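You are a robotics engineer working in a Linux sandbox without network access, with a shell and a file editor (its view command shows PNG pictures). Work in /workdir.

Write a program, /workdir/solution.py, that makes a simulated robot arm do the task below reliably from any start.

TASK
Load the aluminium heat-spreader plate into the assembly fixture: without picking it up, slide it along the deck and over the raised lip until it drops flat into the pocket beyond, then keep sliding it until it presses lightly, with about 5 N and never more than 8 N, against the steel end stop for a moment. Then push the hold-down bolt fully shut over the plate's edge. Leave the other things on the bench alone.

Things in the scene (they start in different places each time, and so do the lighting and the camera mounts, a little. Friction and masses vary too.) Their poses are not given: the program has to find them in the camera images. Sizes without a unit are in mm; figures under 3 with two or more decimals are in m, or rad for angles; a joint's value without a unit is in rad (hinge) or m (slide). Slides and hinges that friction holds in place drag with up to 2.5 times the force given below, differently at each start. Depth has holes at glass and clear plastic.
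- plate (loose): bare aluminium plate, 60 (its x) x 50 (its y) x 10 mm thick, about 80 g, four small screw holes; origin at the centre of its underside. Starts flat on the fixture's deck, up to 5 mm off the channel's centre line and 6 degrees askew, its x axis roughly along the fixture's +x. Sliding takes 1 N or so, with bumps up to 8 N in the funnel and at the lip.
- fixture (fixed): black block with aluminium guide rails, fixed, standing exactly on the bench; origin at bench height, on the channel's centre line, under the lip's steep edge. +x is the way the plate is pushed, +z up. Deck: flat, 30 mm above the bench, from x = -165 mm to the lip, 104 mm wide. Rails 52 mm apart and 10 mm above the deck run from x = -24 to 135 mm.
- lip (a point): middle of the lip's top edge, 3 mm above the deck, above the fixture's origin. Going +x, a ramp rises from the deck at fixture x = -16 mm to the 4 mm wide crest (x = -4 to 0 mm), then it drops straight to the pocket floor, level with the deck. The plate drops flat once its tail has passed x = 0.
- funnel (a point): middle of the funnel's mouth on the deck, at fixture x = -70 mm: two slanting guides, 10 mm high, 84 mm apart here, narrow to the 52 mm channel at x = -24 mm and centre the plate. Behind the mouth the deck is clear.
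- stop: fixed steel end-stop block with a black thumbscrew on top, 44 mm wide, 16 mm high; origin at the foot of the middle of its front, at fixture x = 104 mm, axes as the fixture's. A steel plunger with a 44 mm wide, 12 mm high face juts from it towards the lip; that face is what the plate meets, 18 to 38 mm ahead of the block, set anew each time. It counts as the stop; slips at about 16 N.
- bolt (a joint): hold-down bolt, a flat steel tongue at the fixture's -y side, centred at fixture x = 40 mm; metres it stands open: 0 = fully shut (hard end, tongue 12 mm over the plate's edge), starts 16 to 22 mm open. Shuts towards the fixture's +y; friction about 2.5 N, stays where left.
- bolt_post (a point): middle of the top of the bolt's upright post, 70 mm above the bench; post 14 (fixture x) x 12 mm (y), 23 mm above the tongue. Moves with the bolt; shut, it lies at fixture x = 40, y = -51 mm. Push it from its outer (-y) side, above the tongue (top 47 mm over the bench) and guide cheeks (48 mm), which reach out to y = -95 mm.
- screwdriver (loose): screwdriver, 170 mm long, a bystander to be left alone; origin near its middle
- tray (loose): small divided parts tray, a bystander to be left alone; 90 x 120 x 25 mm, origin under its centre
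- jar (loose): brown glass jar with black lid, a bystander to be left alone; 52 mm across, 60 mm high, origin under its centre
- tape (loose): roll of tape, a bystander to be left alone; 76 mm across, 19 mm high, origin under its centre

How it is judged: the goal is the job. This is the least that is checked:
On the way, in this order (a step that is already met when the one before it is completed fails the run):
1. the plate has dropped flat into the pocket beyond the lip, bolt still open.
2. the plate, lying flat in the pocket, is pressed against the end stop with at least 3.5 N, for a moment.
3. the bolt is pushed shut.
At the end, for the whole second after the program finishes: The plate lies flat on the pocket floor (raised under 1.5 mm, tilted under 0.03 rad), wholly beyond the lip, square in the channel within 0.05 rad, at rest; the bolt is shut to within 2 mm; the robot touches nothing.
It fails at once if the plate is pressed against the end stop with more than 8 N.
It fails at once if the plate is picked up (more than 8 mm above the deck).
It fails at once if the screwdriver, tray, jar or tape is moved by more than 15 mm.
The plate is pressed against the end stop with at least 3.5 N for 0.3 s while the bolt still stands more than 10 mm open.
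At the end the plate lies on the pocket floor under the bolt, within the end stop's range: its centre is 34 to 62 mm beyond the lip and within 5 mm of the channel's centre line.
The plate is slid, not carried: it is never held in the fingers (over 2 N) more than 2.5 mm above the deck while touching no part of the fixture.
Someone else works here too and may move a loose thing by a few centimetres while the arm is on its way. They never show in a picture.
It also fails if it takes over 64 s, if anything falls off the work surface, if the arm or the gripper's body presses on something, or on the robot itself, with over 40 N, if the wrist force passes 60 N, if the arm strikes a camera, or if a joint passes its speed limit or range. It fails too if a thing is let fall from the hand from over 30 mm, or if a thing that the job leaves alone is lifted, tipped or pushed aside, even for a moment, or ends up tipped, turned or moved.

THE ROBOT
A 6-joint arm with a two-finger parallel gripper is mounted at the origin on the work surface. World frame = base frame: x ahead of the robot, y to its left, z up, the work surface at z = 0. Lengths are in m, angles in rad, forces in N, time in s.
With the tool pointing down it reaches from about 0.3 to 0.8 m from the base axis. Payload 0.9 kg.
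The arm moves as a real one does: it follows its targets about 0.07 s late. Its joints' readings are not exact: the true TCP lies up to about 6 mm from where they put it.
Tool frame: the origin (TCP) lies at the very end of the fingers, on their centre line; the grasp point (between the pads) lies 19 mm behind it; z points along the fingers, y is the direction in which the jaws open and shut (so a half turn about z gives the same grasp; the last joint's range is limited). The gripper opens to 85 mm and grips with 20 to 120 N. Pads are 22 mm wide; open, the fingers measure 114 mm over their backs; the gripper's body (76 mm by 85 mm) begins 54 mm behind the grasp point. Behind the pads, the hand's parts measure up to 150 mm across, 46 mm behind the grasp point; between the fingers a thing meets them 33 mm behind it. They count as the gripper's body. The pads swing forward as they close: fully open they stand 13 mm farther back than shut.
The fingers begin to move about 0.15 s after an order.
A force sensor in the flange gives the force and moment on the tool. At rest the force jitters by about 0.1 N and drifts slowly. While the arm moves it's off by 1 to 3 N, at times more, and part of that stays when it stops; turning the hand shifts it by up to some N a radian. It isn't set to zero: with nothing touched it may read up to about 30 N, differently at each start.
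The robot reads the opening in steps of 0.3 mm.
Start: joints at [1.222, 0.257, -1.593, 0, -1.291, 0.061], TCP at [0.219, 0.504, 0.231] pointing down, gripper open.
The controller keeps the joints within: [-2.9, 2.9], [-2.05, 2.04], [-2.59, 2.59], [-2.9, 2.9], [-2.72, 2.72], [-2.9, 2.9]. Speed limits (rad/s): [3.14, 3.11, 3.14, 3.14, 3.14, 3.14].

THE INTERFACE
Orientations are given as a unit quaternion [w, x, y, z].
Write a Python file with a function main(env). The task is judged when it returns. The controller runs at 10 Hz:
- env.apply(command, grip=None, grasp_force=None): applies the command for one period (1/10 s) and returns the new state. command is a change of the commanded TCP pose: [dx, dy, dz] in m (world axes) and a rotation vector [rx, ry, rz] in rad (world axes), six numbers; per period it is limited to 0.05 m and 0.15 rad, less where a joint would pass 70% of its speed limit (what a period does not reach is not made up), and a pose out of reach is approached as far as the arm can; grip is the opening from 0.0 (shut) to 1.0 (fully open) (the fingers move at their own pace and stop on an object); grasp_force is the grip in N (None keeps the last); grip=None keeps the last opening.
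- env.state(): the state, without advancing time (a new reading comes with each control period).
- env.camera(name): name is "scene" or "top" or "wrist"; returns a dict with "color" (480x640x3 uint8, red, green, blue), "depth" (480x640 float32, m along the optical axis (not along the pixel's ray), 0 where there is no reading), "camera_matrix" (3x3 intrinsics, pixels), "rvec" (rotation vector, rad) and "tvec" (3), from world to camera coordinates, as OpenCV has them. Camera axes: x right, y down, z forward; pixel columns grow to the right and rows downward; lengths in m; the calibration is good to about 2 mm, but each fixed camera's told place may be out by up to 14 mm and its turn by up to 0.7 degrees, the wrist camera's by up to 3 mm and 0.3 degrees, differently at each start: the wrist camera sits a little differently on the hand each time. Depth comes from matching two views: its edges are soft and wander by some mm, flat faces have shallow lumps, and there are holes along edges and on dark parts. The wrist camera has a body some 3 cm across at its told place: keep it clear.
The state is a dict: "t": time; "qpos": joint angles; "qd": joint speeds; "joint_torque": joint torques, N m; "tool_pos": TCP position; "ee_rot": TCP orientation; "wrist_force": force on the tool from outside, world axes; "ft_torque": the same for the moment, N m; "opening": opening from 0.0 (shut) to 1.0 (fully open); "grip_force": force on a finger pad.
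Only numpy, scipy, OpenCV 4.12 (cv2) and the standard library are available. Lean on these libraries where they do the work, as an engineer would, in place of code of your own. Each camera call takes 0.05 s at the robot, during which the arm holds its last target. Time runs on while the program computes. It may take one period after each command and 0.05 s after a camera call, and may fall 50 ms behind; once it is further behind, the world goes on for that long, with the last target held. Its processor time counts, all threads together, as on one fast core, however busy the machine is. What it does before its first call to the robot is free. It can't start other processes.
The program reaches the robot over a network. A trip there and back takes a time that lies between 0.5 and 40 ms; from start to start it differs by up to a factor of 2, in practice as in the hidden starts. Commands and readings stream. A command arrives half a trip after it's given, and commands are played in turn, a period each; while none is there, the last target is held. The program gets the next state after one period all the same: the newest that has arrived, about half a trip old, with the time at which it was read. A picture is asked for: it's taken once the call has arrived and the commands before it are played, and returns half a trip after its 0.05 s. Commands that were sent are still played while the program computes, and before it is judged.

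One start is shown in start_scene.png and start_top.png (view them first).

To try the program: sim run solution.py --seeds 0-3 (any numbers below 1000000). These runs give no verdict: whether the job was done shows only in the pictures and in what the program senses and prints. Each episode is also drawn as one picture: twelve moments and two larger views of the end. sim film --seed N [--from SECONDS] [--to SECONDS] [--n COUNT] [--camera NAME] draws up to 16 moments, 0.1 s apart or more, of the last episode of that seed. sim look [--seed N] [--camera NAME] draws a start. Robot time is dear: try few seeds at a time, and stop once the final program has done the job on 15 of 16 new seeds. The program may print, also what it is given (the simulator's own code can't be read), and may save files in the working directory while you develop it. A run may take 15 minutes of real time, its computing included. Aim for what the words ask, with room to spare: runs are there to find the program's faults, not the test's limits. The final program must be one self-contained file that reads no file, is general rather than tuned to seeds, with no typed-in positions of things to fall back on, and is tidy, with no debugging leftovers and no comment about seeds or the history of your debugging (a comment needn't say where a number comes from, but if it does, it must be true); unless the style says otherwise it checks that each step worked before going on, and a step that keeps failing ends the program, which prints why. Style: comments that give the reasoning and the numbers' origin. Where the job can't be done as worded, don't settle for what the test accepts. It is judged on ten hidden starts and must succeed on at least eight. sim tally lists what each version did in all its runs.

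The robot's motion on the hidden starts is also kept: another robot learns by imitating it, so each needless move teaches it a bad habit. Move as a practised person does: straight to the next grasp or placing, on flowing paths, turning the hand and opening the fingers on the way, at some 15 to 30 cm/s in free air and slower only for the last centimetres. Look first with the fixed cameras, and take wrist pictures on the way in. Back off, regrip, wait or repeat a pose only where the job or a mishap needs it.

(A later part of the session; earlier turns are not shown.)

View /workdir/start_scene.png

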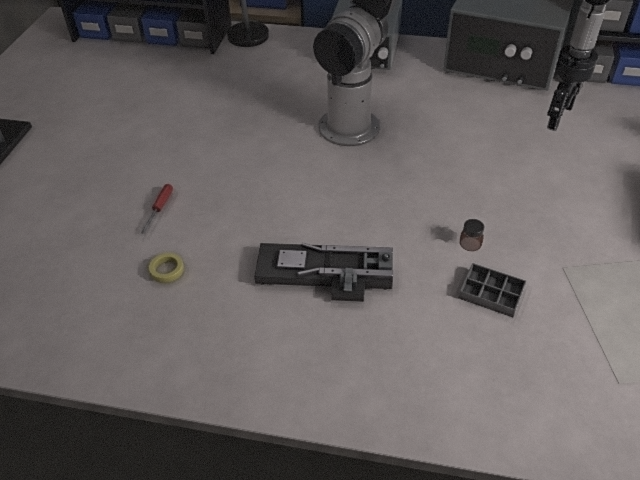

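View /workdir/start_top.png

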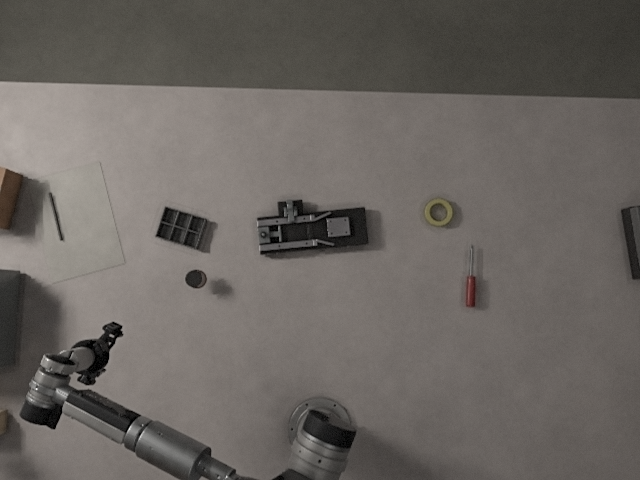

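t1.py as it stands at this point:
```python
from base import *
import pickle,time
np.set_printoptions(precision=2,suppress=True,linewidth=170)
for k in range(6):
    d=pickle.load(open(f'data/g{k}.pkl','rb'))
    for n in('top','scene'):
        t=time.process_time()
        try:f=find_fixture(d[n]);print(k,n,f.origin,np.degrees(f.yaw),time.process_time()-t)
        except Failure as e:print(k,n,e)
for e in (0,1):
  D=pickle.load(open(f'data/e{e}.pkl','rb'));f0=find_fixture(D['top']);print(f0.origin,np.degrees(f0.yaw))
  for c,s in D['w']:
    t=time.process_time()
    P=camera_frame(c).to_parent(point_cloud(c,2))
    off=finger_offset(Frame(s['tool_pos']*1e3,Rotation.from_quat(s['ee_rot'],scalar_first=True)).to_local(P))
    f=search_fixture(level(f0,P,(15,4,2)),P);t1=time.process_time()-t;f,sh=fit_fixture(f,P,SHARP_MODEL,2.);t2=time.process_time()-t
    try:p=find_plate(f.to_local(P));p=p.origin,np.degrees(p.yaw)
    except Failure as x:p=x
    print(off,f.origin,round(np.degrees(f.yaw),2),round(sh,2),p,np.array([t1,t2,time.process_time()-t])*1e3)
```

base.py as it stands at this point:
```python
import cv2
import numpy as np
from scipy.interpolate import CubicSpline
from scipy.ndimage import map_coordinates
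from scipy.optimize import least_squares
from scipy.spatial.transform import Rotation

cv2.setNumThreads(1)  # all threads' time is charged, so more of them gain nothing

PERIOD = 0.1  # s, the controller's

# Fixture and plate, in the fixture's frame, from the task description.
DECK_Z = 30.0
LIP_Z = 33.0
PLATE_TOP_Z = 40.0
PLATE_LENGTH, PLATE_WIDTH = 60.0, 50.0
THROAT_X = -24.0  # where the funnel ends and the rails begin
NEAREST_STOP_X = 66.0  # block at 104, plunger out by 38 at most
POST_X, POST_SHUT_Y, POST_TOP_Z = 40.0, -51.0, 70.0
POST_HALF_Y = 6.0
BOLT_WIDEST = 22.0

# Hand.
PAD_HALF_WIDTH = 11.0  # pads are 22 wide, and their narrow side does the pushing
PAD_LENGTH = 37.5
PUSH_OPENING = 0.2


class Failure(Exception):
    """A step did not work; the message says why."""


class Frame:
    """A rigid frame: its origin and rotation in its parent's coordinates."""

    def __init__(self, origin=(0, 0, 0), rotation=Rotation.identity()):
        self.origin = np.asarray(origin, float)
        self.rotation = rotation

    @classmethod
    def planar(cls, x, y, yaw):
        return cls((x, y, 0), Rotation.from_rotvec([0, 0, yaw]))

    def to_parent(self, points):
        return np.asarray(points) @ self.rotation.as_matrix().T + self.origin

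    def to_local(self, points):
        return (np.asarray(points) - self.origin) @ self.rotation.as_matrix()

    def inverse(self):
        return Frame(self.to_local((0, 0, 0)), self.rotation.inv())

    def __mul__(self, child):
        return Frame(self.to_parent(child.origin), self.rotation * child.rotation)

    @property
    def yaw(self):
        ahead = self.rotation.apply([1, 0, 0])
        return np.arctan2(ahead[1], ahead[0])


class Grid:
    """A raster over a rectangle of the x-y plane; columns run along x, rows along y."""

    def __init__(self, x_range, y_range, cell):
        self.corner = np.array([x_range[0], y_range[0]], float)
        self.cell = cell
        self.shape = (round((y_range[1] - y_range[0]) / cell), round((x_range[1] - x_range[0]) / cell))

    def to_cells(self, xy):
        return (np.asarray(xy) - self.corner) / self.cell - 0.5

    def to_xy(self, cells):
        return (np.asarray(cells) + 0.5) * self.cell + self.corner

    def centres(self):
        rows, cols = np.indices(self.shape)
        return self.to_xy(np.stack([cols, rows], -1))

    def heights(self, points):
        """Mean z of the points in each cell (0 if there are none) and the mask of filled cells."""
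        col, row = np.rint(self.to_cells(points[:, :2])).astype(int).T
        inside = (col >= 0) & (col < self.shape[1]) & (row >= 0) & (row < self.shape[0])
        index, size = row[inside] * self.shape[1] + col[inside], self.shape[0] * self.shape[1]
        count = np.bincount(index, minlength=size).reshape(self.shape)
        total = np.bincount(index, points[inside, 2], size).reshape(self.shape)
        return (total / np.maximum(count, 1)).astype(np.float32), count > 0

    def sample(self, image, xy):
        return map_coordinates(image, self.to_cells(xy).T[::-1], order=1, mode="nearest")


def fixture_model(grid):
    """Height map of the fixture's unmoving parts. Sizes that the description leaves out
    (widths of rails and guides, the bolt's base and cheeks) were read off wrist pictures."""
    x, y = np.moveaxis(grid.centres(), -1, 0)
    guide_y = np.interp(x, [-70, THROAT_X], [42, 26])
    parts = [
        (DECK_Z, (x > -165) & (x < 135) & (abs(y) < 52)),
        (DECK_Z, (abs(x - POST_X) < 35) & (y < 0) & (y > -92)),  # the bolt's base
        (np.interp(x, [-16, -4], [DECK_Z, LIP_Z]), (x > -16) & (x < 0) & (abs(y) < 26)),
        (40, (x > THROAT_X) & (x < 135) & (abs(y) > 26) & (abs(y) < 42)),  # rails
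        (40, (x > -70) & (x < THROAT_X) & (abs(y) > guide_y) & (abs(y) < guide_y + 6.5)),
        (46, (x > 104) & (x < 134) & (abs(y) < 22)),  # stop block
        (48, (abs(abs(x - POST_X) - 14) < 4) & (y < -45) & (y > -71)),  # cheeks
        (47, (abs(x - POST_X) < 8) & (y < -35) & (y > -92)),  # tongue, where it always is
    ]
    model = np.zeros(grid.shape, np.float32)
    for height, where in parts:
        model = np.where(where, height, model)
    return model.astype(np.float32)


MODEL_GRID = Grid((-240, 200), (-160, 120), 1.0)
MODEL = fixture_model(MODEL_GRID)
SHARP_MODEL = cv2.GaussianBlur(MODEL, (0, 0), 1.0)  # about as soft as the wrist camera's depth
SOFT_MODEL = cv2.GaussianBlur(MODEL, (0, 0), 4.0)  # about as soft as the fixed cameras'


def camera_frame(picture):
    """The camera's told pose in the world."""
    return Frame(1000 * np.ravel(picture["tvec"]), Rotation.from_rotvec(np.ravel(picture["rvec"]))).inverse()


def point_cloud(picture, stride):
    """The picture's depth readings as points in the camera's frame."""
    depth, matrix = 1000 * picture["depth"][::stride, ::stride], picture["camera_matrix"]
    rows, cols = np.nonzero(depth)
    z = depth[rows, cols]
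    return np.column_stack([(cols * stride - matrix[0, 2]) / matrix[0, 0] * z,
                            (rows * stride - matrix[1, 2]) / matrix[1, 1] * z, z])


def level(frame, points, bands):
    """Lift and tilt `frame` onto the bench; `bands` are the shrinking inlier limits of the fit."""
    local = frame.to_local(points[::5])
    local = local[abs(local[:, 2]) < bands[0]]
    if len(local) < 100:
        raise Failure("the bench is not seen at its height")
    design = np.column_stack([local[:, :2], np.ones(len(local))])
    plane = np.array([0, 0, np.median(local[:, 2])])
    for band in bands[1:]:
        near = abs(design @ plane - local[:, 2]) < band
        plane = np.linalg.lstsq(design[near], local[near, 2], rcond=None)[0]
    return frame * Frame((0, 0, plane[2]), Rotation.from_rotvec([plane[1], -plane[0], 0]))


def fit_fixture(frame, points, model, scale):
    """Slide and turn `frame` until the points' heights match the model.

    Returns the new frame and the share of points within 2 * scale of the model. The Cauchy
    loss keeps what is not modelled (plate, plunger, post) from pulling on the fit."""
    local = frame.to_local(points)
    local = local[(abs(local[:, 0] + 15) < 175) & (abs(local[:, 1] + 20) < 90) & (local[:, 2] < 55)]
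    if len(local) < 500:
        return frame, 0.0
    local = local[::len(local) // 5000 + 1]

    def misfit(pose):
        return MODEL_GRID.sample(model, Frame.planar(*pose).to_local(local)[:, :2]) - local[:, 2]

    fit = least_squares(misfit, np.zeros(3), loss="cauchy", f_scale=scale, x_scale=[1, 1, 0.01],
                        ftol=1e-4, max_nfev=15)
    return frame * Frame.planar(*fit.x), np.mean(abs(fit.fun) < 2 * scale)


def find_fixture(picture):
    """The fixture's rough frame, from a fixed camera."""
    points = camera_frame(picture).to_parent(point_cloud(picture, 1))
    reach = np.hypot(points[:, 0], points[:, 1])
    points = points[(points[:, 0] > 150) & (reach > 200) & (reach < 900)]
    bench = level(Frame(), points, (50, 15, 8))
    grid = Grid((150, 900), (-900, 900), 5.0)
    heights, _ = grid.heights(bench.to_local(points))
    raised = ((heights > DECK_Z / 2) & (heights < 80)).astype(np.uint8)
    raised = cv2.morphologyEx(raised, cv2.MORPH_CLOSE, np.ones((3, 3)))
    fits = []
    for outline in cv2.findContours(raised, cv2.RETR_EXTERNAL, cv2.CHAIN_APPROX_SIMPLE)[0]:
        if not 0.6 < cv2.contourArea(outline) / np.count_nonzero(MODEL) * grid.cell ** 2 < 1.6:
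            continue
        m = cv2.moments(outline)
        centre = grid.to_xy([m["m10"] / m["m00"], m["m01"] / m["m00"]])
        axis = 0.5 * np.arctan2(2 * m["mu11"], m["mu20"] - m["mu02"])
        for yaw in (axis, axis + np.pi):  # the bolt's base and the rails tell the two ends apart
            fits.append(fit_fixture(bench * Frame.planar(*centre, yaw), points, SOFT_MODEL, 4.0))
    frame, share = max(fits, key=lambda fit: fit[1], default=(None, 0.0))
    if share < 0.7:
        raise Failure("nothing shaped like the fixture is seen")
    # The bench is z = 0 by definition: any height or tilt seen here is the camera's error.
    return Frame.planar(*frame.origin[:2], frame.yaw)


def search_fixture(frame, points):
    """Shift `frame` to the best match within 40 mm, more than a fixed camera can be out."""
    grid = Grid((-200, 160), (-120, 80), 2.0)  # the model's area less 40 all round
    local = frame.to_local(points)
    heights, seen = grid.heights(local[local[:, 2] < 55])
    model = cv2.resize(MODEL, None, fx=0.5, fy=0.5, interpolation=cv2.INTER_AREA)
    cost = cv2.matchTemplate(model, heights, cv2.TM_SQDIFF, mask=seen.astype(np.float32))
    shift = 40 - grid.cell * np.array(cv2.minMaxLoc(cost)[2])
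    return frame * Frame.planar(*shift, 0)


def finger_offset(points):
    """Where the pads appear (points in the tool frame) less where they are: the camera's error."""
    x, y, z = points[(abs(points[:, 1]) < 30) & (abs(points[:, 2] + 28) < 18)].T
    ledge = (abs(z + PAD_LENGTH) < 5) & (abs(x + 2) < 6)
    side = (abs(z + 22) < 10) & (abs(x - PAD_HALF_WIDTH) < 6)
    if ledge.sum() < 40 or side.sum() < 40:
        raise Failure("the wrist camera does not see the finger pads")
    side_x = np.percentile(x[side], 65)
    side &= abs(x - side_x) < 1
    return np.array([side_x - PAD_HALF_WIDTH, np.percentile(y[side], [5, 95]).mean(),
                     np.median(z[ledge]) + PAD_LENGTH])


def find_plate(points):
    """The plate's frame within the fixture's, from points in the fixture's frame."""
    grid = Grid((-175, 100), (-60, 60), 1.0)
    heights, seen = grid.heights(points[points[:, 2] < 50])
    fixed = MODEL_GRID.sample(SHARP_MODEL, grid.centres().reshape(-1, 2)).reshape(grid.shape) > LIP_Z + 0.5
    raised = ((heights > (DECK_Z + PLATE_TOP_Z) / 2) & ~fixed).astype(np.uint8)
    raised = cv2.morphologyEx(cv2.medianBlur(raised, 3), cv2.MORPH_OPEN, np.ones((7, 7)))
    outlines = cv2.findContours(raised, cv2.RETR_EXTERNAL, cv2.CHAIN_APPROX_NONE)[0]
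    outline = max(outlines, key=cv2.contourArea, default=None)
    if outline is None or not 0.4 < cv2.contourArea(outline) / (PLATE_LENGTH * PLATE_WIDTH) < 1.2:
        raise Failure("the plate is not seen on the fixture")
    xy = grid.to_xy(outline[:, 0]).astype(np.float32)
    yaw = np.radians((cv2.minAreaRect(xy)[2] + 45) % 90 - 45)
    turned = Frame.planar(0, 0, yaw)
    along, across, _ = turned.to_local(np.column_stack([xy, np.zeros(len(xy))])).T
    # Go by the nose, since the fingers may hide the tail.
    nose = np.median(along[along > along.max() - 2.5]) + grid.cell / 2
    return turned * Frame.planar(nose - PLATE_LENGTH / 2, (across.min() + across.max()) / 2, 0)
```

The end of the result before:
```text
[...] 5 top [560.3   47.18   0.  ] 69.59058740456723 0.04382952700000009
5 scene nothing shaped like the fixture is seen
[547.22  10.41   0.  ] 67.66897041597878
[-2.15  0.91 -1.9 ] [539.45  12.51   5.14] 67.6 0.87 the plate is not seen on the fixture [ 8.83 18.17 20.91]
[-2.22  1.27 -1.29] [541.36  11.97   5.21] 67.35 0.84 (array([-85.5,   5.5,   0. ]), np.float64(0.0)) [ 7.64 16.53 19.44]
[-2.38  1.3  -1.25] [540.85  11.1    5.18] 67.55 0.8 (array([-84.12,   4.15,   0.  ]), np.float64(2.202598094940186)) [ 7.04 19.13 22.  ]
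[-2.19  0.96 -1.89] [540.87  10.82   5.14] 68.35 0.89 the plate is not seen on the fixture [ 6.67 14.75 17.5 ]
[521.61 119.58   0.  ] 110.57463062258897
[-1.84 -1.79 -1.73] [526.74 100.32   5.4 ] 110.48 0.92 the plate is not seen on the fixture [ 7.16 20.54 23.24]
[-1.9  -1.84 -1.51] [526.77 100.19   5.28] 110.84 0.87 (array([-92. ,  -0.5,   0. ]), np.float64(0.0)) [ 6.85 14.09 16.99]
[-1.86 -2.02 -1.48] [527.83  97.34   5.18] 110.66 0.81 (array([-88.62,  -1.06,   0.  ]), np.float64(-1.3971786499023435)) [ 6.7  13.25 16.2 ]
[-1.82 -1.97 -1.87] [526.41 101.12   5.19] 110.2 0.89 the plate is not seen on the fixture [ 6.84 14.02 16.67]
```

```bash
cd /workdir; sed -i 's/map_coordinates(image, self.to_cells(xy).T\[::-1\], order=1/map_coordinates(image, self.to_cells(xy).T[::-1], float, order=1/' base.py; OMP_NUM_THREADS=1 OPENBLAS_NUM_THREADS=1 python t1.py
```

```text
0 top [483.57  -3.78   0.  ] 94.90430835051458 0.06388211399999999
0 scene [481.96   7.04   0.  ] 93.73470966672889 0.052709059999999974
1 top [514.1   20.86   0.  ] 71.63321824123514 0.04420549699999998
1 scene [492.51  31.9    0.  ] 71.62399931669196 0.04886802899999998
2 top [546.35  18.69   0.  ] 67.46671756093063 0.05876094300000001
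2 scene [527.74  20.02   0.  ] 66.96962912883578 0.048072828999999984
3 top [511.85 129.32   0.  ] 110.79315479834749 0.046206568
3 scene [534.12 104.57   0.  ] 110.91391682281775 0.046444917999999946
4 top [552.34  86.75   0.  ] 79.71265231815845 0.05049660999999994
4 scene [556.67  75.52   0.  ] 79.42804550504538 0.048569288000000044
5 top [558.73  50.54   0.  ] 69.1982522851017 0.04478542699999999
5 scene [556.72  45.6    0.  ] 70.79246246130627 0.04355747700000001
[544.14  16.99   0.  ] 68.44863264028345
[-2.15  0.91 -1.9 ] [540.02  12.42   5.14] 67.77 0.88 the plate is not seen on the fixture [10.69 20.72 24.07]
[-2.22  1.27 -1.29] [540.38  11.99   5.21] 67.83 0.85 (array([-85. ,   4.5,   0. ]), np.float64(0.0)) [ 8.38 17.51 20.65]
[-2.38  1.3  -1.25] [540.54  12.06   5.18] 67.97 0.8 (array([-84.85,   4.15,   0.  ]), np.float64(2.0454082489013676)) [ 7.38 15.8  18.9 ]
[-2.19  0.96 -1.89] [540.6   11.72   5.14] 67.93 0.89 the plate is not seen on the fixture [ 7.1  15.95 19.02]
[515.5  128.15   0.  ] 110.14794258164567
[-1.84 -1.79 -1.73] [526.76 100.7    5.4 ] 110.46 0.92 the plate is not seen on the fixture [ 8.6  15.95 19.17]
[-1.9  -1.84 -1.51] [526.79 100.44   5.28] 110.63 0.87 the plate is not seen on the fixture [ 7.82 14.25 17.34]
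[-1.86 -2.02 -1.48] [526.92 100.29   5.18] 110.42 0.83 (array([-92. ,  -1.5,   0. ]), np.float64(0.0)) [ 7.39 15.98 19.17]
[-1.82 -1.97 -1.87] [526.46 101.56   5.19] 110.3 0.89 the plate is not seen on the fixture [ 7.24 16.98 19.89]
```

```bash
cd /workdir; cat > ex2_tail.py <<'E'

import pickle
from scipy.spatial.transform import Rotation as R
class Arm:
    def __init__(s,env):
        s.env=env;s.s=env.state();s.p=s.s['tool_pos']*1e3;s.r=R.from_quat(s.s['ee_rot'],scalar_first=True);s.log=[];s.tag=''
    def step(s,p,r=None,**k):
        r=s.r if r is None else r
        s.s=s.env.apply(np.r_[(p-s.p)/1e3,(r*s.r.inv()).as_rotvec()],**k);s.p=np.array(p);s.r=r;s.log.append(dict(s.s,cmd=s.p,tag=s.tag));return s.s
    def move(s,p,r=None,T=1,**k):
        p0,r0=s.p,s.r;r=r0 if r is None else r;rv=(r*r0.inv()).as_rotvec();n=int(round(T*10))
        for i in range(1,n+1):
            u=i/n;u=u*u*(3-2*u);s.step(p0+(p-p0)*u,R.from_rotvec(rv*u)*r0,**k)
    def wait(s,n,**k):
        for _ in range(n):s.step(s.p,**k)
def main(env):
    D={'top':env.camera('top'),'w':[]};f=find_fixture(D['top']);A=Arm(env)
    rot=lambda f:R.from_euler('z',f.yaw)*R.from_euler('x',np.pi)
    def pic(f,fit=True):
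        A.wait(3);c=env.camera('wrist');s=A.s;D['w'].append((c,s))
        tool=Frame(s['tool_pos']*1e3,R.from_quat(s['ee_rot'],scalar_first=True))
        T=tool.to_local(camera_frame(c).to_parent(point_cloud(c,2)));off=finger_offset(T);P=tool.to_parent(T-off)
        f=level(f,P,(15,4,2))
        if fit:f,sh=fit_fixture(search_fixture(f,P),P,SHARP_MODEL,2.)
        print('off',off.round(2),f.origin.round(2),np.degrees(f.yaw).round(2));return f,f.to_local(P)
    A.move(f.to_parent((-50,0,190)),rot(f),3,grip=PUSH_OPENING);f,_=pic(f)
    A.move(f.to_parent((-135,0,90)),rot(f),1);f,P=pic(f);pl=find_plate(P);print(pl.origin,pl.yaw)
    x=pl.origin[0]-47;y=pl.origin[1]
    A.move(f.to_parent((x,y,34)),T=1);A.wait(3);A.tag='touch';f0=A.s['wrist_force'].copy()
    for z in np.arange(34,26,-.2):
        s=A.step(f.to_parent((x,y,z)))
        if s['wrist_force'][2]-f0[2]>6:break
    A.wait(3);A.tag='up';A.move(f.to_parent((x,y,35.5)),T=.5);A.wait(3);A.tag='push'
    for xx in np.arange(x,-7.5,3):A.step(f.to_parent((xx,np.interp(xx,[x+6,-70],[y,0]),35.5)))
    A.step(f.to_parent((-7.5,0,35.5)));A.tag='pic';_,P=pic(f,False)
    Q=P[(abs(P[:,1])<18)&(P[:,0]>50)];prof=np.array([np.median(Q[abs(Q[:,0]-k)<.5,2]) if (abs(Q[:,0]-k)<.5).any() else 0 for k in range(55,92)]);print(prof.round(1))
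    k=[i for i in range(12,len(prof)) if prof[i]>37];gap=(k[0]+55 if k else 88)-63.5;print('gap',gap)
    A.tag='near';A.move(f.to_parent((-7.5+gap-3.5,0,35.5)),T=.8);A.wait(3);A.tag='creep';f0=A.s['wrist_force'].copy()
    for xx in np.arange(-7.5+gap-3.5,20,.1):
        s=A.step(f.to_parent((xx,0,35.5)))
        if -f.rotation.inv().apply(s['wrist_force']-f0)[0]>5:break
    A.tag='hold';A.wait(10);pic(f,False);A.tag='back';A.move(f.to_parent((xx-3,0,35.5)),T=.5);A.wait(3)
    A.move(f.to_parent((xx-3,0,85)),T=.6);A.move(f.to_parent((40,-105,85)),T=1,grip=0.);A.move(f.to_parent((40,-105,56)),T=.6);A.wait(3)
    A.tag='bolt';f0=A.s['wrist_force'].copy()
    for yy in np.arange(-105,-55,1.):
        s=A.step(f.to_parent((40,yy,56)))
        if -f.rotation.inv().apply(s['wrist_force']-f0)[1]>12:break
    A.wait(3);A.tag='off';A.move(f.to_parent((40,yy-8,60)),T=.5);A.move(f.to_parent((10,yy-8,110)),T=.8);pic(f,False)
    D['log']=A.log;D['f']=(f.origin,f.rotation)
    pickle.dump(D,open(f'data/x{int(f.origin[1])}.pkl','wb'))
E
cat base.py ex2_tail.py > ex2.py; sim run ex2.py --seeds 2-4; ls data
cat > lg.py <<'E'
import pickle,sys,numpy as np
np.set_printoptions(precision=2,suppress=True,linewidth=170)
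D=pickle.load(open(sys.argv[1],'rb'));o,r=D['f'];L=D['log'];f0=[l for l in L if l['tag']=='touch'][0]['wrist_force']
for l in L:
    if l['tag']:print(l['tag'],round(l['t'],2),r.inv().apply(l['cmd']-o),r.inv().apply(l['tool_pos']*1e3-o),r.inv().apply(l['wrist_force']-f0))
E
python lg.py $(ls data/x*|head -1)
```

```text
seed 2: ran (33.16 s, 0.05 s of it while the program computed)
  peaks (forces smoothed over 0.04 s; joint_speed as a share of its limit): {'wrist_N': 30.2, 'joint_speed': 0.23}
  printed:
    off [-2.77  0.67 -0.81] [503.6   18.54   3.88] 71.03
    off [-2.78  0.7  -0.62] [503.56  17.52   3.93] 71.12
    [-87.51206007   2.02495824   0.        ] -0.09495167971541264
    off [-2.75  0.77 -0.41] [503.56  17.52   3.84] 71.12
    [40.  39.8 39.9 39.9 39.8 39.7 39.8 36.9 30.3 30.  29.9 29.9 29.9 30.1
     30.  30.1 30.1 35.4 41.3 41.8 41.5 41.5 41.4 40.2 39.5 32.2 39.  30.8
     31.  31.  31.  31.2 30.9 36.5 31.2 30.7 30.9]
    gap 9.5
    off [-2.74  0.56 -0.44] [503.56  17.52   3.78] 71.12
    off [-2.68  0.41 -1.28] [503.57  17.52   2.93] 71.12
seed 3: ran (30.26 s, 0.05 s of it while the program computed)
  peaks (forces smoothed over 0.04 s; joint_speed as a share of its limit): {'wrist_N': 17.1, 'joint_speed': 0.29}
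  printed:
    off [-0.77  0.36 -1.34] [484.77  10.49   2.86] 93.8
    off [-0.82  0.36 -1.45] [485.09  10.01   3.  ] 93.8
    [-94.94351053  -0.67043225   0.        ] -0.06656824144956613
    off [-0.83  0.19 -1.32] [485.09  10.01   3.39] 93.8
    [40.1 40.  40.1 40.  40.2 40.  40.2 40.4 39.9 39.3 34.1 30.7 29.9 30.1
     30.4 30.  30.2 30.2 29.9 30.1 30.1 30.2 30.  30.2 30.2 29.9 34.8 41.3
     41.8 41.9 41.8 41.7 40.8 40.2 39.8 39.6 30.6]
    gap 18.5
    off [-0.88  0.26 -1.38] [485.09  10.01   3.3 ] 93.8
    off [-0.85  0.27 -2.01] [485.1   10.01   2.58] 93.8
seed 4: ran (30.46 s, 0.05 s of it while the program computed)
  peaks (forces smoothed over 0.04 s; joint_speed as a share of its limit): {'wrist_N': 17.89, 'joint_speed': 0.21}
  printed:
    off [-0.31  0.69  1.51] [570.69  46.46   3.76] 70.94
    off [-0.32  0.51  1.23] [571.04  46.07   3.43] 70.78
    [-87.55161138  -1.33894413   0.        ] -0.04874197321895724
    off [-0.25  0.59  1.32] [571.04  46.07   3.54] 70.78
    [40.  39.9 39.8 39.9 39.9 40.  40.  39.9 39.9 38.4 31.6 30.3 29.9 29.9
     30.1 30.1 30.1 30.3 30.1 30.1 30.  30.  30.1 30.2 29.8 30.1 30.2 29.8
     30.8 39.5 41.9 41.7 41.7 41.5 41.1 40.2 34.6]
    gap 20.5
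    off [-0.23  0.5   1.22] [571.04  46.07   3.45] 70.78
    off [-0.08  0.37  0.84] [571.04  46.07   3.14] 70.78
seed 2 drawn, picture: /workdir/pics/film_11_2.png
seed 3 drawn, picture: /workdir/pics/film_11_3.png
seed 4 drawn, picture: /workdir/pics/film_11_4.png
3 run
e0.pkl
e1.pkl
g0.pkl
g1.pkl
g2.pkl
g3.pkl
g4.pkl
g5.pkl
x10.pkl
x17.pkl
x46.pkl
touch 6.2 [-141.94   -0.67   34.  ] [-141.6    -0.69   34.33] [0. 0. 0.]
touch 6.3 [-141.94   -0.67   33.8 ] [-141.62   -0.69   34.32] [-0.22  0.21 -0.07]
touch 6.4 [-141.94   -0.67   33.6 ] [-141.65   -0.9    34.33] [ 0.19  0.01 -0.19]
touch 6.5 [-141.94   -0.67   33.4 ] [-141.7    -1.01   34.33] [ 0.46  0.21 -0.15]
touch 6.6 [-141.94   -0.67   33.2 ] [-141.72   -1.12   34.32] [0.41 0.34 0.35]
touch 6.7 [-141.94   -0.67   33.  ] [-141.76   -1.2    34.26] [0.4  0.34 0.52]
touch 6.8 [-141.94   -0.67   32.8 ] [-141.65   -0.87   33.72] [-0.11  0.5   0.08]
touch 6.9 [-141.94   -0.67   32.6 ] [-141.62   -0.74   33.31] [ 0.08  0.51 -0.23]
touch 7.0 [-141.94   -0.67   32.4 ] [-141.64   -0.8    33.1 ] [0.01 0.44 0.19]
touch 7.1 [-141.94   -0.67   32.2 ] [-141.64   -0.8    32.88] [0.18 0.77 0.22]
touch 7.2 [-141.94   -0.67   32.  ] [-141.65   -0.88   32.74] [0.1  0.6  0.17]
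touch 7.3 [-141.94   -0.67   31.8 ] [-141.67   -0.9    32.53] [ 0.05  0.5  -0.08]
touch 7.4 [-141.94   -0.67   31.6 ] [-141.66   -0.9    32.33] [-0.09  0.56 -0.16]
touch 7.5 [-141.94   -0.67   31.4 ] [-141.6    -0.68   32.01] [-0.17  0.46 -0.12]
touch 7.6 [-141.94   -0.67   31.2 ] [-141.61   -0.73   31.83] [-0.29  0.65  0.1 ]
touch 7.7 [-141.94   -0.67   31.  ] [-141.63   -0.78   31.66] [-0.22  0.57  0.01]
touch 7.8 [-141.94   -0.67   30.8 ] [-141.64   -0.83   31.49] [-0.47  0.5  -0.23]
touch 7.9 [-141.94   -0.67   30.6 ] [-141.65   -0.86   31.29] [-0.02  0.69  0.06]
touch 8.0 [-141.94   -0.67   30.4 ] [-141.67   -0.91   31.14] [0.08 0.45 0.02]
touch 8.1 [-141.94   -0.67   30.2 ] [-141.67   -0.9    30.91] [-0.12  0.23 -0.18]
touch 8.2 [-141.94   -0.67   30.  ] [-141.61   -0.68   30.6 ] [-0.19  0.39 -0.33]
touch 8.3 [-141.94   -0.67   29.8 ] [-141.6    -0.69   30.47] [0.14 0.75 2.35]
touch 8.4 [-141.94   -0.67   29.6 ] [-141.6    -0.72   30.45] [0.37 1.27 3.98]
touch 8.5 [-141.94   -0.67   29.4 ] [-141.64   -0.75   30.43] [0.77 2.22 6.67]
touch 8.6 [-141.94   -0.67   29.4 ] [-141.62   -0.75   30.44] [0.96 2.07 7.3 ]
touch 8.7 [-141.94   -0.67   29.4 ] [-141.61   -0.75   30.43] [0.91 2.19 7.17]
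touch 8.8 [-141.94   -0.67   29.4 ] [-141.63   -0.75   30.43] [1.14 2.03 7.38]
up 8.9 [-141.94   -0.67   30.03] [-141.62   -0.75   30.43] [1.02 2.08 7.15]
up 9.0 [-141.94   -0.67   31.55] [-141.64   -0.76   30.44] [0.84 1.69 7.14]
up 9.1 [-141.94   -0.67   33.35] [-141.62   -0.69   30.45] [ 0.36 -0.12  6.27]
up 9.2 [-141.94   -0.67   34.87] [-141.34    0.32   30.85] [-0.1   0.78 -0.81]
up 9.3 [-141.94   -0.67   35.5 ] [-141.22    0.76   32.5 ] [0.15 0.85 0.26]
up 9.4 [-141.94   -0.67   35.5 ] [-141.26    0.64   33.92] [-0.14  0.82 -0.4 ]
up 9.5 [-141.94   -0.67   35.5 ] [-141.27    0.58   34.53] [-0.29  0.51 -0.1 ]
up 9.6 [-141.94   -0.67   35.5 ] [-141.27    0.56   34.83] [-0.06  0.98 -0.29]
push 9.7 [-141.94   -0.67   35.5 ] [-141.42    0.01   35.32] [-0.07  1.02 -0.22]
push 9.8 [-138.94   -0.67   35.5 ] [-141.41   -0.33   35.8 ] [-0.25  0.62 -0.22]
push 9.9 [-135.94   -0.67   35.5 ] [-139.44   -1.49   36.83] [-0.51  0.57  0.25]
push 10.0 [-132.94   -0.64   35.5 ] [-136.05   -2.29   37.47] [-0.18  0.26 -0.23]
push 10.1 [-129.94   -0.61   35.5 ] [-132.24   -1.37   37.01] [-0.03 -0.44 -0.27]
push 10.2 [-126.94   -0.58   35.5 ] [-128.75   -0.89   36.57] [-0.75  0.56  0.27]
push 10.3 [-123.94   -0.55   35.5 ] [-125.55   -0.79   36.37] [-1.21  0.74  0.43]
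push 10.4 [-120.94   -0.52   35.5 ] [-122.44   -0.72   36.24] [-0.12  0.62 -0.59]
push 10.5 [-117.94   -0.49   35.5 ] [-119.4    -0.65   36.17] [-0.42  1.21  1.1 ]
push 10.6 [-114.94   -0.46   35.5 ] [-116.39   -0.63   36.14] [-0.29  0.48 -0.01]
push 10.7 [-111.94   -0.43   35.5 ] [-113.39   -0.6    36.1 ] [-0.88  0.04 -0.14]
push 10.8 [-108.94   -0.4    35.5 ] [-110.38   -0.56   36.09] [-0.36  0.52  0.31]
push 10.9 [-105.94   -0.37   35.5 ] [-107.39   -0.54   36.08] [-0.81  0.63  0.08]
push 11.0 [-102.94   -0.33   35.5 ] [-104.38   -0.5    36.08] [-0.7  -0.27  0.06]
push 11.1 [-99.94  -0.3   35.5 ] [-101.39   -0.48   36.08] [-0.61  0.    0.07]
push 11.2 [-96.94  -0.27  35.5 ] [-98.39  -0.46  36.06] [-0.04 -0.04  0.07]
push 11.3 [-93.94  -0.24  35.5 ] [-95.4   -0.39  36.04] [-1.16  0.51 -1.08]
push 11.4 [-90.94  -0.21  35.5 ] [-92.38  -0.37  36.04] [-0.32  0.3  -0.64]
push 11.5 [-87.94  -0.18  35.5 ] [-89.39  -0.32  36.05] [-0.1   0.7  -0.74]
push 11.6 [-84.94  -0.15  35.5 ] [-86.41  -0.37  36.06] [-0.8   0.4  -0.46]
push 11.7 [-81.94  -0.12  35.5 ] [-83.41  -0.3   36.06] [-0.82  0.44 -0.33]
push 11.8 [-78.94  -0.09  35.5 ] [-80.41  -0.29  36.08] [-0.53  0.57 -0.73]
push 11.9 [-75.94  -0.06  35.5 ] [-77.39  -0.26  36.07] [-0.63 -0.3  -0.56]
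push 12.0 [-72.94  -0.03  35.5 ] [-74.38  -0.15  36.05] [-0.04 -0.19 -0.54]
push 12.1 [-69.94   0.    35.5 ] [-71.38  -0.13  36.05] [-0.78  0.46 -0.05]
push 12.2 [-66.94   0.    35.5 ] [-68.38  -0.15  36.07] [-0.49  0.6  -0.35]
push 12.3 [-63.94  -0.    35.5 ] [-65.4   -0.21  36.08] [-0.51  0.39  0.01]
push 12.4 [-60.94  -0.    35.5 ] [-62.4   -0.21  36.1 ] [-0.84  0.    0.56]
push 12.5 [-57.94   0.    35.5 ] [-59.4   -0.17  36.07] [-0.54  0.01 -0.19]
push 12.6 [-54.94   0.    35.5 ] [-56.4   -0.16  36.08] [-0.33 -0.17 -0.1 ]
push 12.7 [-51.94  -0.    35.5 ] [-53.4   -0.15  36.07] [-0.51  0.5  -0.43]
push 12.8 [-48.94  -0.    35.5 ] [-50.4   -0.18  36.07] [-0.59  0.36  0.11]
push 12.9 [-45.94   0.    35.5 ] [-47.41  -0.17  36.06] [-0.01 -0.27 -0.69]
push 13.0 [-42.94   0.    35.5 ] [-44.41  -0.16  36.06] [-0.54 -0.03 -0.59]
push 13.1 [-39.94  -0.    35.5 ] [-41.41  -0.17  36.07] [-0.66  0.12 -0.04]
push 13.2 [-36.94  -0.    35.5 ] [-38.43  -0.21  36.12] [-0.74  0.01  0.33]
push 13.3 [-33.94   0.    35.5 ] [-35.43  -0.25  36.16] [-1.13  0.44  0.33]
push 13.4 [-30.94   0.    35.5 ] [-32.39   0.07  35.99] [-1.38  0.23 -0.17]
push 13.5 [-27.94  -0.    35.5 ] [-29.35   0.07  35.94] [ 0.12 -0.2  -0.52]
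push 13.6 [-24.94  -0.    35.5 ] [-26.37   0.02  35.96] [-0.57  0.2  -1.71]
push 13.7 [-21.94   0.    35.5 ] [-23.38  -0.04  36.  ] [-0.27  0.27 -0.19]
push 13.8 [-18.94   0.    35.5 ] [-20.38  -0.09  36.02] [-0.51  1.18  0.36]
push 13.9 [-15.94  -0.    35.5 ] [-17.4   -0.09  36.02] [-0.3   0.79 -0.66]
push 14.0 [-12.94  -0.    35.5 ] [-14.39  -0.11  36.04] [0.09 0.74 0.  ]
push 14.1 [-9.94  0.   35.5 ] [-11.4   -0.13  36.05] [ 0.22  1.   -0.37]
push 14.2 [-7.5  0.  35.5] [-8.57 -0.13 36.05] [ 0.11  0.35 -0.85]
pic 14.3 [-7.5  0.  35.5] [-6.93 -0.14 36.07] [-0.23  0.28 -0.65]
pic 14.4 [-7.5  0.  35.5] [-6.86 -0.16 36.08] [-0.57  0.4  -0.85]
pic 14.5 [-7.5  0.  35.5] [-6.87 -0.15 36.08] [-0.35  0.32 -0.8 ]
near 14.66 [-6.86  0.   35.5 ] [-6.89 -0.15 36.08] [-0.33  0.61 -0.67]
near 14.76 [-5.16 -0.   35.5 ] [-6.33 -0.2  36.09] [-0.32  0.7  -0.65]
near 14.86 [-2.75  0.   35.5 ] [-4.45 -0.11 36.  ] [-1.42  0.29  0.1 ]
near 14.96 [-0.  -0.  35.5] [-1.68 -0.15 36.06] [ 0.21  0.44 -0.76]
near 15.06 [ 2.75 -0.   35.5 ] [ 1.28 -0.11 36.06] [-1.03  1.04 -0.38]
near 15.16 [ 5.16  0.   35.5 ] [ 4.02 -0.14 36.07] [-0.49 -0.04  0.29]
near 15.26 [ 6.86 -0.   35.5 ] [ 6.21 -0.13 36.06] [-0.15  0.55 -0.14]
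near 15.36 [ 7.5 -0.  35.5] [ 7.5  -0.16 36.09] [-0.29  0.37 -0.1 ]
near 15.46 [ 7.5 -0.  35.5] [ 7.85 -0.14 36.08] [-0.41  0.26 -0.46]
near 15.56 [ 7.5 -0.  35.5] [ 7.83 -0.15 36.08] [-0.56 -0.   -0.19]
near 15.66 [ 7.5 -0.  35.5] [ 7.82 -0.15 36.07] [-0.95  0.18 -0.13]
creep 15.76 [ 7.5 -0.  35.5] [ 7.84 -0.16 36.08] [-0.77  0.08 -0.32]
creep 15.86 [ 7.6  0.  35.5] [ 7.82 -0.15 36.08] [-0.43  0.36 -0.57]
creep 15.96 [ 7.7  0.  35.5] [ 7.86 -0.13 36.06] [-0.66  0.35 -0.41]
creep 16.06 [ 7.8 -0.  35.5] [ 7.85 -0.18 36.09] [-0.9   0.27 -0.23]
creep 16.16 [ 7.9 -0.  35.5] [ 7.83 -0.14 36.07] [-0.46  0.23 -0.53]
creep 16.26 [ 8.  -0.  35.5] [ 7.93 -0.17 36.08] [-0.77  0.17  0.22]
creep 16.36 [ 8.1  0.  35.5] [ 8.16 -0.15 36.07] [-0.89  0.32 -0.08]
creep 16.46 [ 8.2  0.  35.5] [ 8.33 -0.17 36.09] [-0.67  0.35 -0.11]
creep 16.56 [ 8.3 -0.  35.5] [ 8.45 -0.17 36.08] [-0.67  0.69 -0.31]
creep 16.66 [ 8.4 -0.  35.5] [ 8.55 -0.18 36.08] [-0.69  0.55 -0.2 ]
creep 16.76 [ 8.5 -0.  35.5] [ 8.65 -0.17 36.08] [-0.65  0.39 -0.2 ]
creep 16.86 [ 8.6  0.  35.5] [ 8.75 -0.19 36.09] [-0.65  0.8  -0.37]
creep 16.96 [ 8.7  0.  35.5] [ 8.85 -0.19 36.09] [-0.59  0.65 -0.07]
creep 17.06 [ 8.8  0.  35.5] [ 8.97 -0.2  36.09] [-0.56  0.51 -0.31]
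creep 17.16 [ 8.9 -0.  35.5] [ 9.07 -0.19 36.08] [-0.46  0.4  -0.13]
creep 17.26 [ 9.  -0.  35.5] [ 9.16 -0.19 36.07] [-0.46  0.49 -0.16]
creep 17.36 [ 9.1  0.  35.5] [ 9.26 -0.15 36.05] [-0.38  0.42  0.2 ]
creep 17.46 [ 9.2  0.  35.5] [ 9.35 -0.03 36.  ] [-0.33  0.47  0.29]
creep 17.56 [ 9.3  0.  35.5] [ 9.44 -0.03 35.98] [-0.19  0.71  0.22]
creep 17.66 [ 9.4 -0.  35.5] [ 9.53 -0.03 35.99] [-0.62  0.57  0.33]
creep 17.76 [ 9.5 -0.  35.5] [ 9.63 -0.02 35.98] [-0.2   0.01  0.28]
creep 17.86 [ 9.6  0.  35.5] [ 9.7  -0.02 35.98] [-1.3   0.5   0.59]
creep 17.96 [ 9.7  0.  35.5] [ 9.73 -0.03 36.04] [-1.76  0.92 -0.08]
creep 18.06 [ 9.8  0.  35.5] [ 9.79 -0.08 36.12] [-2.59  1.24 -0.47]
creep 18.16 [ 9.9 -0.  35.5] [ 9.82 -0.07 36.13] [-3.8   1.21  0.02]
creep 18.26 [10.  -0.  35.5] [ 9.85 -0.05 36.12] [-4.71  1.12 -0.2 ]
creep 18.36 [10.1 -0.  35.5] [ 9.92 -0.09 36.13] [-5.54  0.97 -0.09]
creep 18.46 [10.2  0.  35.5] [ 9.93 -0.07 36.11] [-6.42  1.01 -0.16]
hold 18.56 [10.2  0.  35.5] [ 9.94 -0.07 36.13] [-6.73  1.1  -0.25]
hold 18.66 [10.2  0.  35.5] [ 9.94 -0.08 36.13] [-6.93  0.99 -0.2 ]
hold 18.76 [10.2  0.  35.5] [ 9.94 -0.09 36.15] [-6.59  0.8  -0.3 ]
hold 18.86 [10.2  0.  35.5] [ 9.93 -0.08 36.13] [-6.68  0.83 -0.36]
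hold 18.96 [10.2  0.  35.5] [ 9.93 -0.08 36.14] [-6.77  1.15 -0.08]
hold 19.06 [10.2  0.  35.5] [ 9.94 -0.08 36.13] [-7.16  0.94  0.  ]
hold 19.16 [10.2  0.  35.5] [ 9.94 -0.06 36.12] [-6.85  1.05 -0.42]
hold 19.26 [10.2  0.  35.5] [ 9.96 -0.06 36.12] [-6.79  1.14 -0.12]
hold 19.36 [10.2  0.  35.5] [ 9.93 -0.08 36.14] [-7.1   1.23 -0.21]
hold 19.46 [10.2  0.  35.5] [ 9.94 -0.07 36.13] [-6.85  1.02 -0.25]
hold 19.56 [10.2  0.  35.5] [ 9.94 -0.07 36.12] [-6.81  0.99  0.02]
hold 19.66 [10.2  0.  35.5] [ 9.95 -0.1  36.15] [-6.82  1.2  -0.13]
hold 19.76 [10.2  0.  35.5] [ 9.94 -0.08 36.12] [-6.97  0.87 -0.36]
back 19.91 [ 9.89  0.   35.5 ] [ 9.93 -0.09 36.14] [-6.81  0.99 -0.14]
back 20.01 [ 9.14 -0.   35.5 ] [ 9.95 -0.06 36.13] [-6.74  0.85 -0.  ]
back 20.11 [ 8.26  0.   35.5 ] [ 9.93 -0.09 36.14] [-6.95  1.16 -0.36]
back 20.21 [ 7.51 -0.   35.5 ] [ 9.9  -0.07 36.12] [-5.73  0.96 -0.17]
back 20.31 [ 7.2  0.  35.5] [ 9.71 -0.09 36.14] [-1.83  1.02 -0.33]
back 20.41 [ 7.2  0.  35.5] [ 9.46 -0.16 36.12] [ 0.21  0.5  -0.07]
back 20.51 [ 7.2  0.  35.5] [ 8.88 -0.14 36.12] [0.02 0.73 0.24]
back 20.61 [ 7.2  0.  35.5] [ 8.31 -0.11 36.12] [ 0.25 -0.13  0.23]
back 20.71 [ 7.2   0.   39.17] [ 7.91 -0.37 36.77] [-0.54  0.34 -0.6 ]
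back 20.81 [ 7.2   0.   48.33] [ 7.61  1.76 41.2 ] [-0.02  0.55 -1.37]
back 20.91 [ 7.2   0.   60.25] [ 7.52  1.82 51.86] [ 0.01 -0.12 -0.42]
back 21.01 [ 7.2  -0.   72.17] [ 7.58  0.39 65.25] [ 0.64 -0.02 -0.61]
back 21.11 [ 7.2  -0.   81.33] [ 7.59 -0.32 76.95] [ 0.49  0.79 -0.07]
back 21.21 [ 7.2  0.  85. ] [ 7.59 -0.68 84.31] [ 0.04 -0.46 -0.11]
back 21.31 [ 8.12 -2.94 85.  ] [ 7.64 -1.62 86.9 ] [ 0.11  0.36 -0.2 ]
back 21.41 [ 10.61 -10.92  85.  ] [ 7.99 -6.92 88.47] [-0.19  0.54  0.23]
back 21.51 [ 14.28 -22.68  85.  ] [ 10.52 -16.34  87.78] [0.58 0.48 0.65]
back 21.61 [ 18.75 -36.96  85.  ] [ 14.78 -28.85  86.82] [-0.1   1.47 -0.1 ]
back 21.71 [ 23.6 -52.5  85. ] [ 19.47 -43.58  86.59] [ 0.2  -0.16  0.81]
back 21.81 [ 28.45 -68.04  85.  ] [ 24.36 -59.21  86.5 ] [-0.25 -0.07  0.47]
back 21.91 [ 32.92 -82.32  85.  ] [ 29.09 -74.29  86.32] [ 0.54  0.27 -0.61]
back 22.01 [ 36.59 -94.08  85.  ] [ 33.29 -87.64  86.09] [ 0.51  0.19 -0.45]
back 22.11 [  39.08 -102.06   85.  ] [ 36.57 -97.98  85.84] [-1.05 -0.17 -0.67]
back 22.21 [  40. -105.   85.] [  38.81 -103.82   85.47] [-0.03 -0.02 -0.12]
back 22.31 [  40.   -105.     82.85] [  39.76 -105.13   84.84] [0.68 0.45 0.28]
back 22.41 [  40.   -105.     77.48] [  40.04 -105.64   83.11] [0.52 1.07 0.7 ]
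back 22.51 [  40.  -105.    70.5] [  40.33 -107.2    77.9 ] [0.3  0.73 0.93]
back 22.61 [  40.   -105.     63.52] [  40.35 -106.17   69.53] [-0.73 -0.13  0.31]
back 22.71 [  40.   -105.     58.15] [  40.34 -105.36   62.09] [0.22 0.13 0.59]
back 22.81 [  40. -105.   56.] [  40.33 -105.01   57.52] [ 0.54  0.37 -0.49]
back 22.91 [  40. -105.   56.] [  40.36 -105.03   56.27] [ 0.46 -0.17 -0.32]
back 23.01 [  40. -105.   56.] [  40.38 -105.14   56.29] [ 0.05 -0.31  0.05]
back 23.11 [  40. -105.   56.] [  40.4  -105.14   56.28] [ 0.23 -0.09  0.03]
bolt 23.21 [  40. -105.   56.] [  40.39 -105.14   56.26] [ 0.21 -0.22  0.07]
bolt 23.31 [  40. -104.   56.] [  40.34 -104.56   55.76] [ 0.1  -0.78  0.03]
bolt 23.41 [  40. -103.   56.] [  40.21 -102.92   54.46] [-0.33  0.06 -0.64]
bolt 23.51 [  40. -102.   56.] [  40.28 -101.79   54.32] [-0.03  0.22 -0.68]
bolt 23.61 [  40. -101.   56.] [  40.4  -101.22   55.25] [-0.17 -0.22 -0.51]
bolt 23.71 [  40. -100.   56.] [  40.42 -100.52   55.95] [ 0.17  0.18 -0.36]
bolt 23.81 [ 40. -99.  56.] [ 40.44 -99.61  56.26] [ 0.51  0.39 -0.08]
bolt 23.91 [ 40. -98.  56.] [ 40.39 -98.66  56.41] [0.57 0.19 0.06]
bolt 24.01 [ 40. -97.  56.] [ 40.4  -97.67  56.46] [ 0.42 -0.01  0.25]
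bolt 24.11 [ 40. -96.  56.] [ 40.39 -96.7   56.51] [ 0.34 -0.06 -0.1 ]
bolt 24.21 [ 40. -95.  56.] [ 40.38 -95.7   56.53] [ 0.39  0.07 -0.08]
bolt 24.31 [ 40. -94.  56.] [ 40.39 -94.7   56.53] [ 0.34  0.46 -0.43]
bolt 24.41 [ 40. -93.  56.] [ 40.38 -93.71  56.54] [0.72 0.13 0.01]
bolt 24.51 [ 40. -92.  56.] [ 40.38 -92.7   56.54] [0.07 0.05 0.27]
bolt 24.61 [ 40. -91.  56.] [ 40.38 -91.7   56.55] [ 0.38 -0.02  0.01]
bolt 24.71 [ 40. -90.  56.] [ 40.27 -90.74  56.57] [-0.24 -0.05  0.06]
bolt 24.81 [ 40. -89.  56.] [ 40.29 -89.72  56.56] [ 0.06  0.21 -0.53]
bolt 24.91 [ 40. -88.  56.] [ 40.26 -88.73  56.58] [ 0.19  0.01 -0.43]
bolt 25.01 [ 40. -87.  56.] [ 40.28 -87.96  56.61] [ 0.35 -1.27 -0.44]
bolt 25.11 [ 40. -86.  56.] [ 40.28 -87.63  56.71] [ 0.64 -3.17 -2.4 ]
bolt 25.21 [ 40. -85.  56.] [ 40.28 -86.36  56.66] [ 0.08 -2.89 -1.73]
bolt 25.31 [ 40. -84.  56.] [ 40.3  -85.16  56.67] [-0.11 -2.93 -1.78]
bolt 25.41 [ 40. -83.  56.] [ 40.29 -84.01  56.65] [ 0.46 -3.02 -1.72]
bolt 25.51 [ 40. -82.  56.] [ 40.31 -82.91  56.64] [-0.08 -2.86 -1.39]
bolt 25.61 [ 40. -81.  56.] [ 40.3  -81.89  56.65] [ 0.1  -2.85 -1.77]
bolt 25.71 [ 40. -80.  56.] [ 40.3  -80.82  56.61] [-0.26 -2.79 -1.33]
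bolt 25.81 [ 40. -79.  56.] [ 40.32 -79.83  56.62] [ 0.61 -3.33 -1.2 ]
bolt 25.91 [ 40. -78.  56.] [ 40.31 -78.78  56.6 ] [-0.04 -3.29 -0.84]
bolt 26.01 [ 40. -77.  56.] [ 40.3  -77.77  56.6 ] [ 0.61 -3.15 -2.1 ]
bolt 26.11 [ 40. -76.  56.] [ 40.29 -76.78  56.61] [ 1.   -2.89 -1.42]
bolt 26.21 [ 40. -75.  56.] [ 40.3  -75.79  56.61] [ 0.83 -3.22 -1.33]
bolt 26.31 [ 40. -74.  56.] [ 40.31 -74.78  56.62] [ 0.6  -3.21 -1.58]
bolt 26.41 [ 40. -73.  56.] [ 40.3  -73.75  56.59] [ 0.82 -3.24 -0.81]
bolt 26.51 [ 40. -72.  56.] [ 40.31 -72.77  56.61] [ 1.17 -3.17 -1.15]
bolt 26.61 [ 40. -71.  56.] [ 40.28 -71.75  56.59] [ 0.86 -3.14 -1.01]
bolt 26.71 [ 40. -70.  56.] [ 40.32 -71.19  56.68] [ 0.64 -5.34 -2.08]
bolt 26.81 [ 40. -69.  56.] [ 40.35 -71.1   56.82] [ 0.22 -8.15 -4.18]
bolt 26.91 [ 40. -68.  56.] [ 40.34 -70.99  56.89] [ -0.32 -10.76  -5.74]
bolt 27.01 [ 40. -67.  56.] [ 40.35 -70.94  57.03] [  0.18 -13.2   -8.1 ]
bolt 27.11 [ 40. -67.  56.] [ 40.37 -70.89  57.11] [ -0.25 -14.47  -9.84]
bolt 27.21 [ 40. -67.  56.] [ 40.35 -70.91  57.13] [ -0.12 -14.44  -9.54]
bolt 27.31 [ 40. -67.  56.] [ 40.37 -70.91  57.13] [ -0.37 -14.3   -9.59]
off 27.41 [ 40.   -67.83  56.42] [ 40.38 -70.92  57.13] [ -0.43 -14.17  -9.77]
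off 27.51 [ 40.   -69.82  57.41] [ 40.36 -70.98  57.19] [ -0.25 -11.83 -11.18]
off 27.61 [ 40.   -72.18  58.59] [ 40.38 -71.09  58.75] [-0.37 -6.65 -6.2 ]
off 27.71 [ 40.   -74.17  59.58] [ 40.39 -71.17  60.59] [-0.95  0.23 -0.42]
off 27.81 [ 40. -75.  60.] [ 40.63 -73.55  61.25] [-0.69  0.59 -0.38]
off 27.91 [ 38.71 -75.    62.15] [ 40.69 -74.24  61.56] [-0.5   0.42 -0.01]
off 28.01 [ 35.31 -75.    67.81] [ 39.41 -73.57  62.71] [ 0.14  0.27 -1.49]
off 28.11 [ 30.51 -75.    75.82] [ 35.1  -73.3   68.15] [-0.01  0.02 -1.03]
off 28.21 [ 25. -75.  85.] [ 29.32 -74.26  78.1 ] [-0.21  0.35 -0.88]
off 28.31 [ 19.49 -75.    94.18] [ 23.27 -74.94  88.66] [ 0.66  0.36 -0.76]
off 28.41 [ 14.69 -75.   102.19] [ 17.71 -75.24  98.06] [ 0.49 -0.02 -0.07]
off 28.51 [ 11.29 -75.   107.85] [ 13.26 -75.36 105.39] [ 1.19 -0.38  0.09]
off 28.61 [ 10. -75. 110.] [ 10.66 -75.43 109.75] [-0.09 -0.33 -0.61]
off 28.71 [ 10. -75. 110.] [  9.98 -75.27 110.81] [ 0.61  0.2  -0.19]
off 28.81 [ 10. -75. 110.] [  9.96 -75.22 110.79] [ 0.31  0.35 -0.34]
off 28.91 [ 10. -75. 110.] [  9.96 -75.23 110.8 ] [ 0.58  0.03 -0.42]
```

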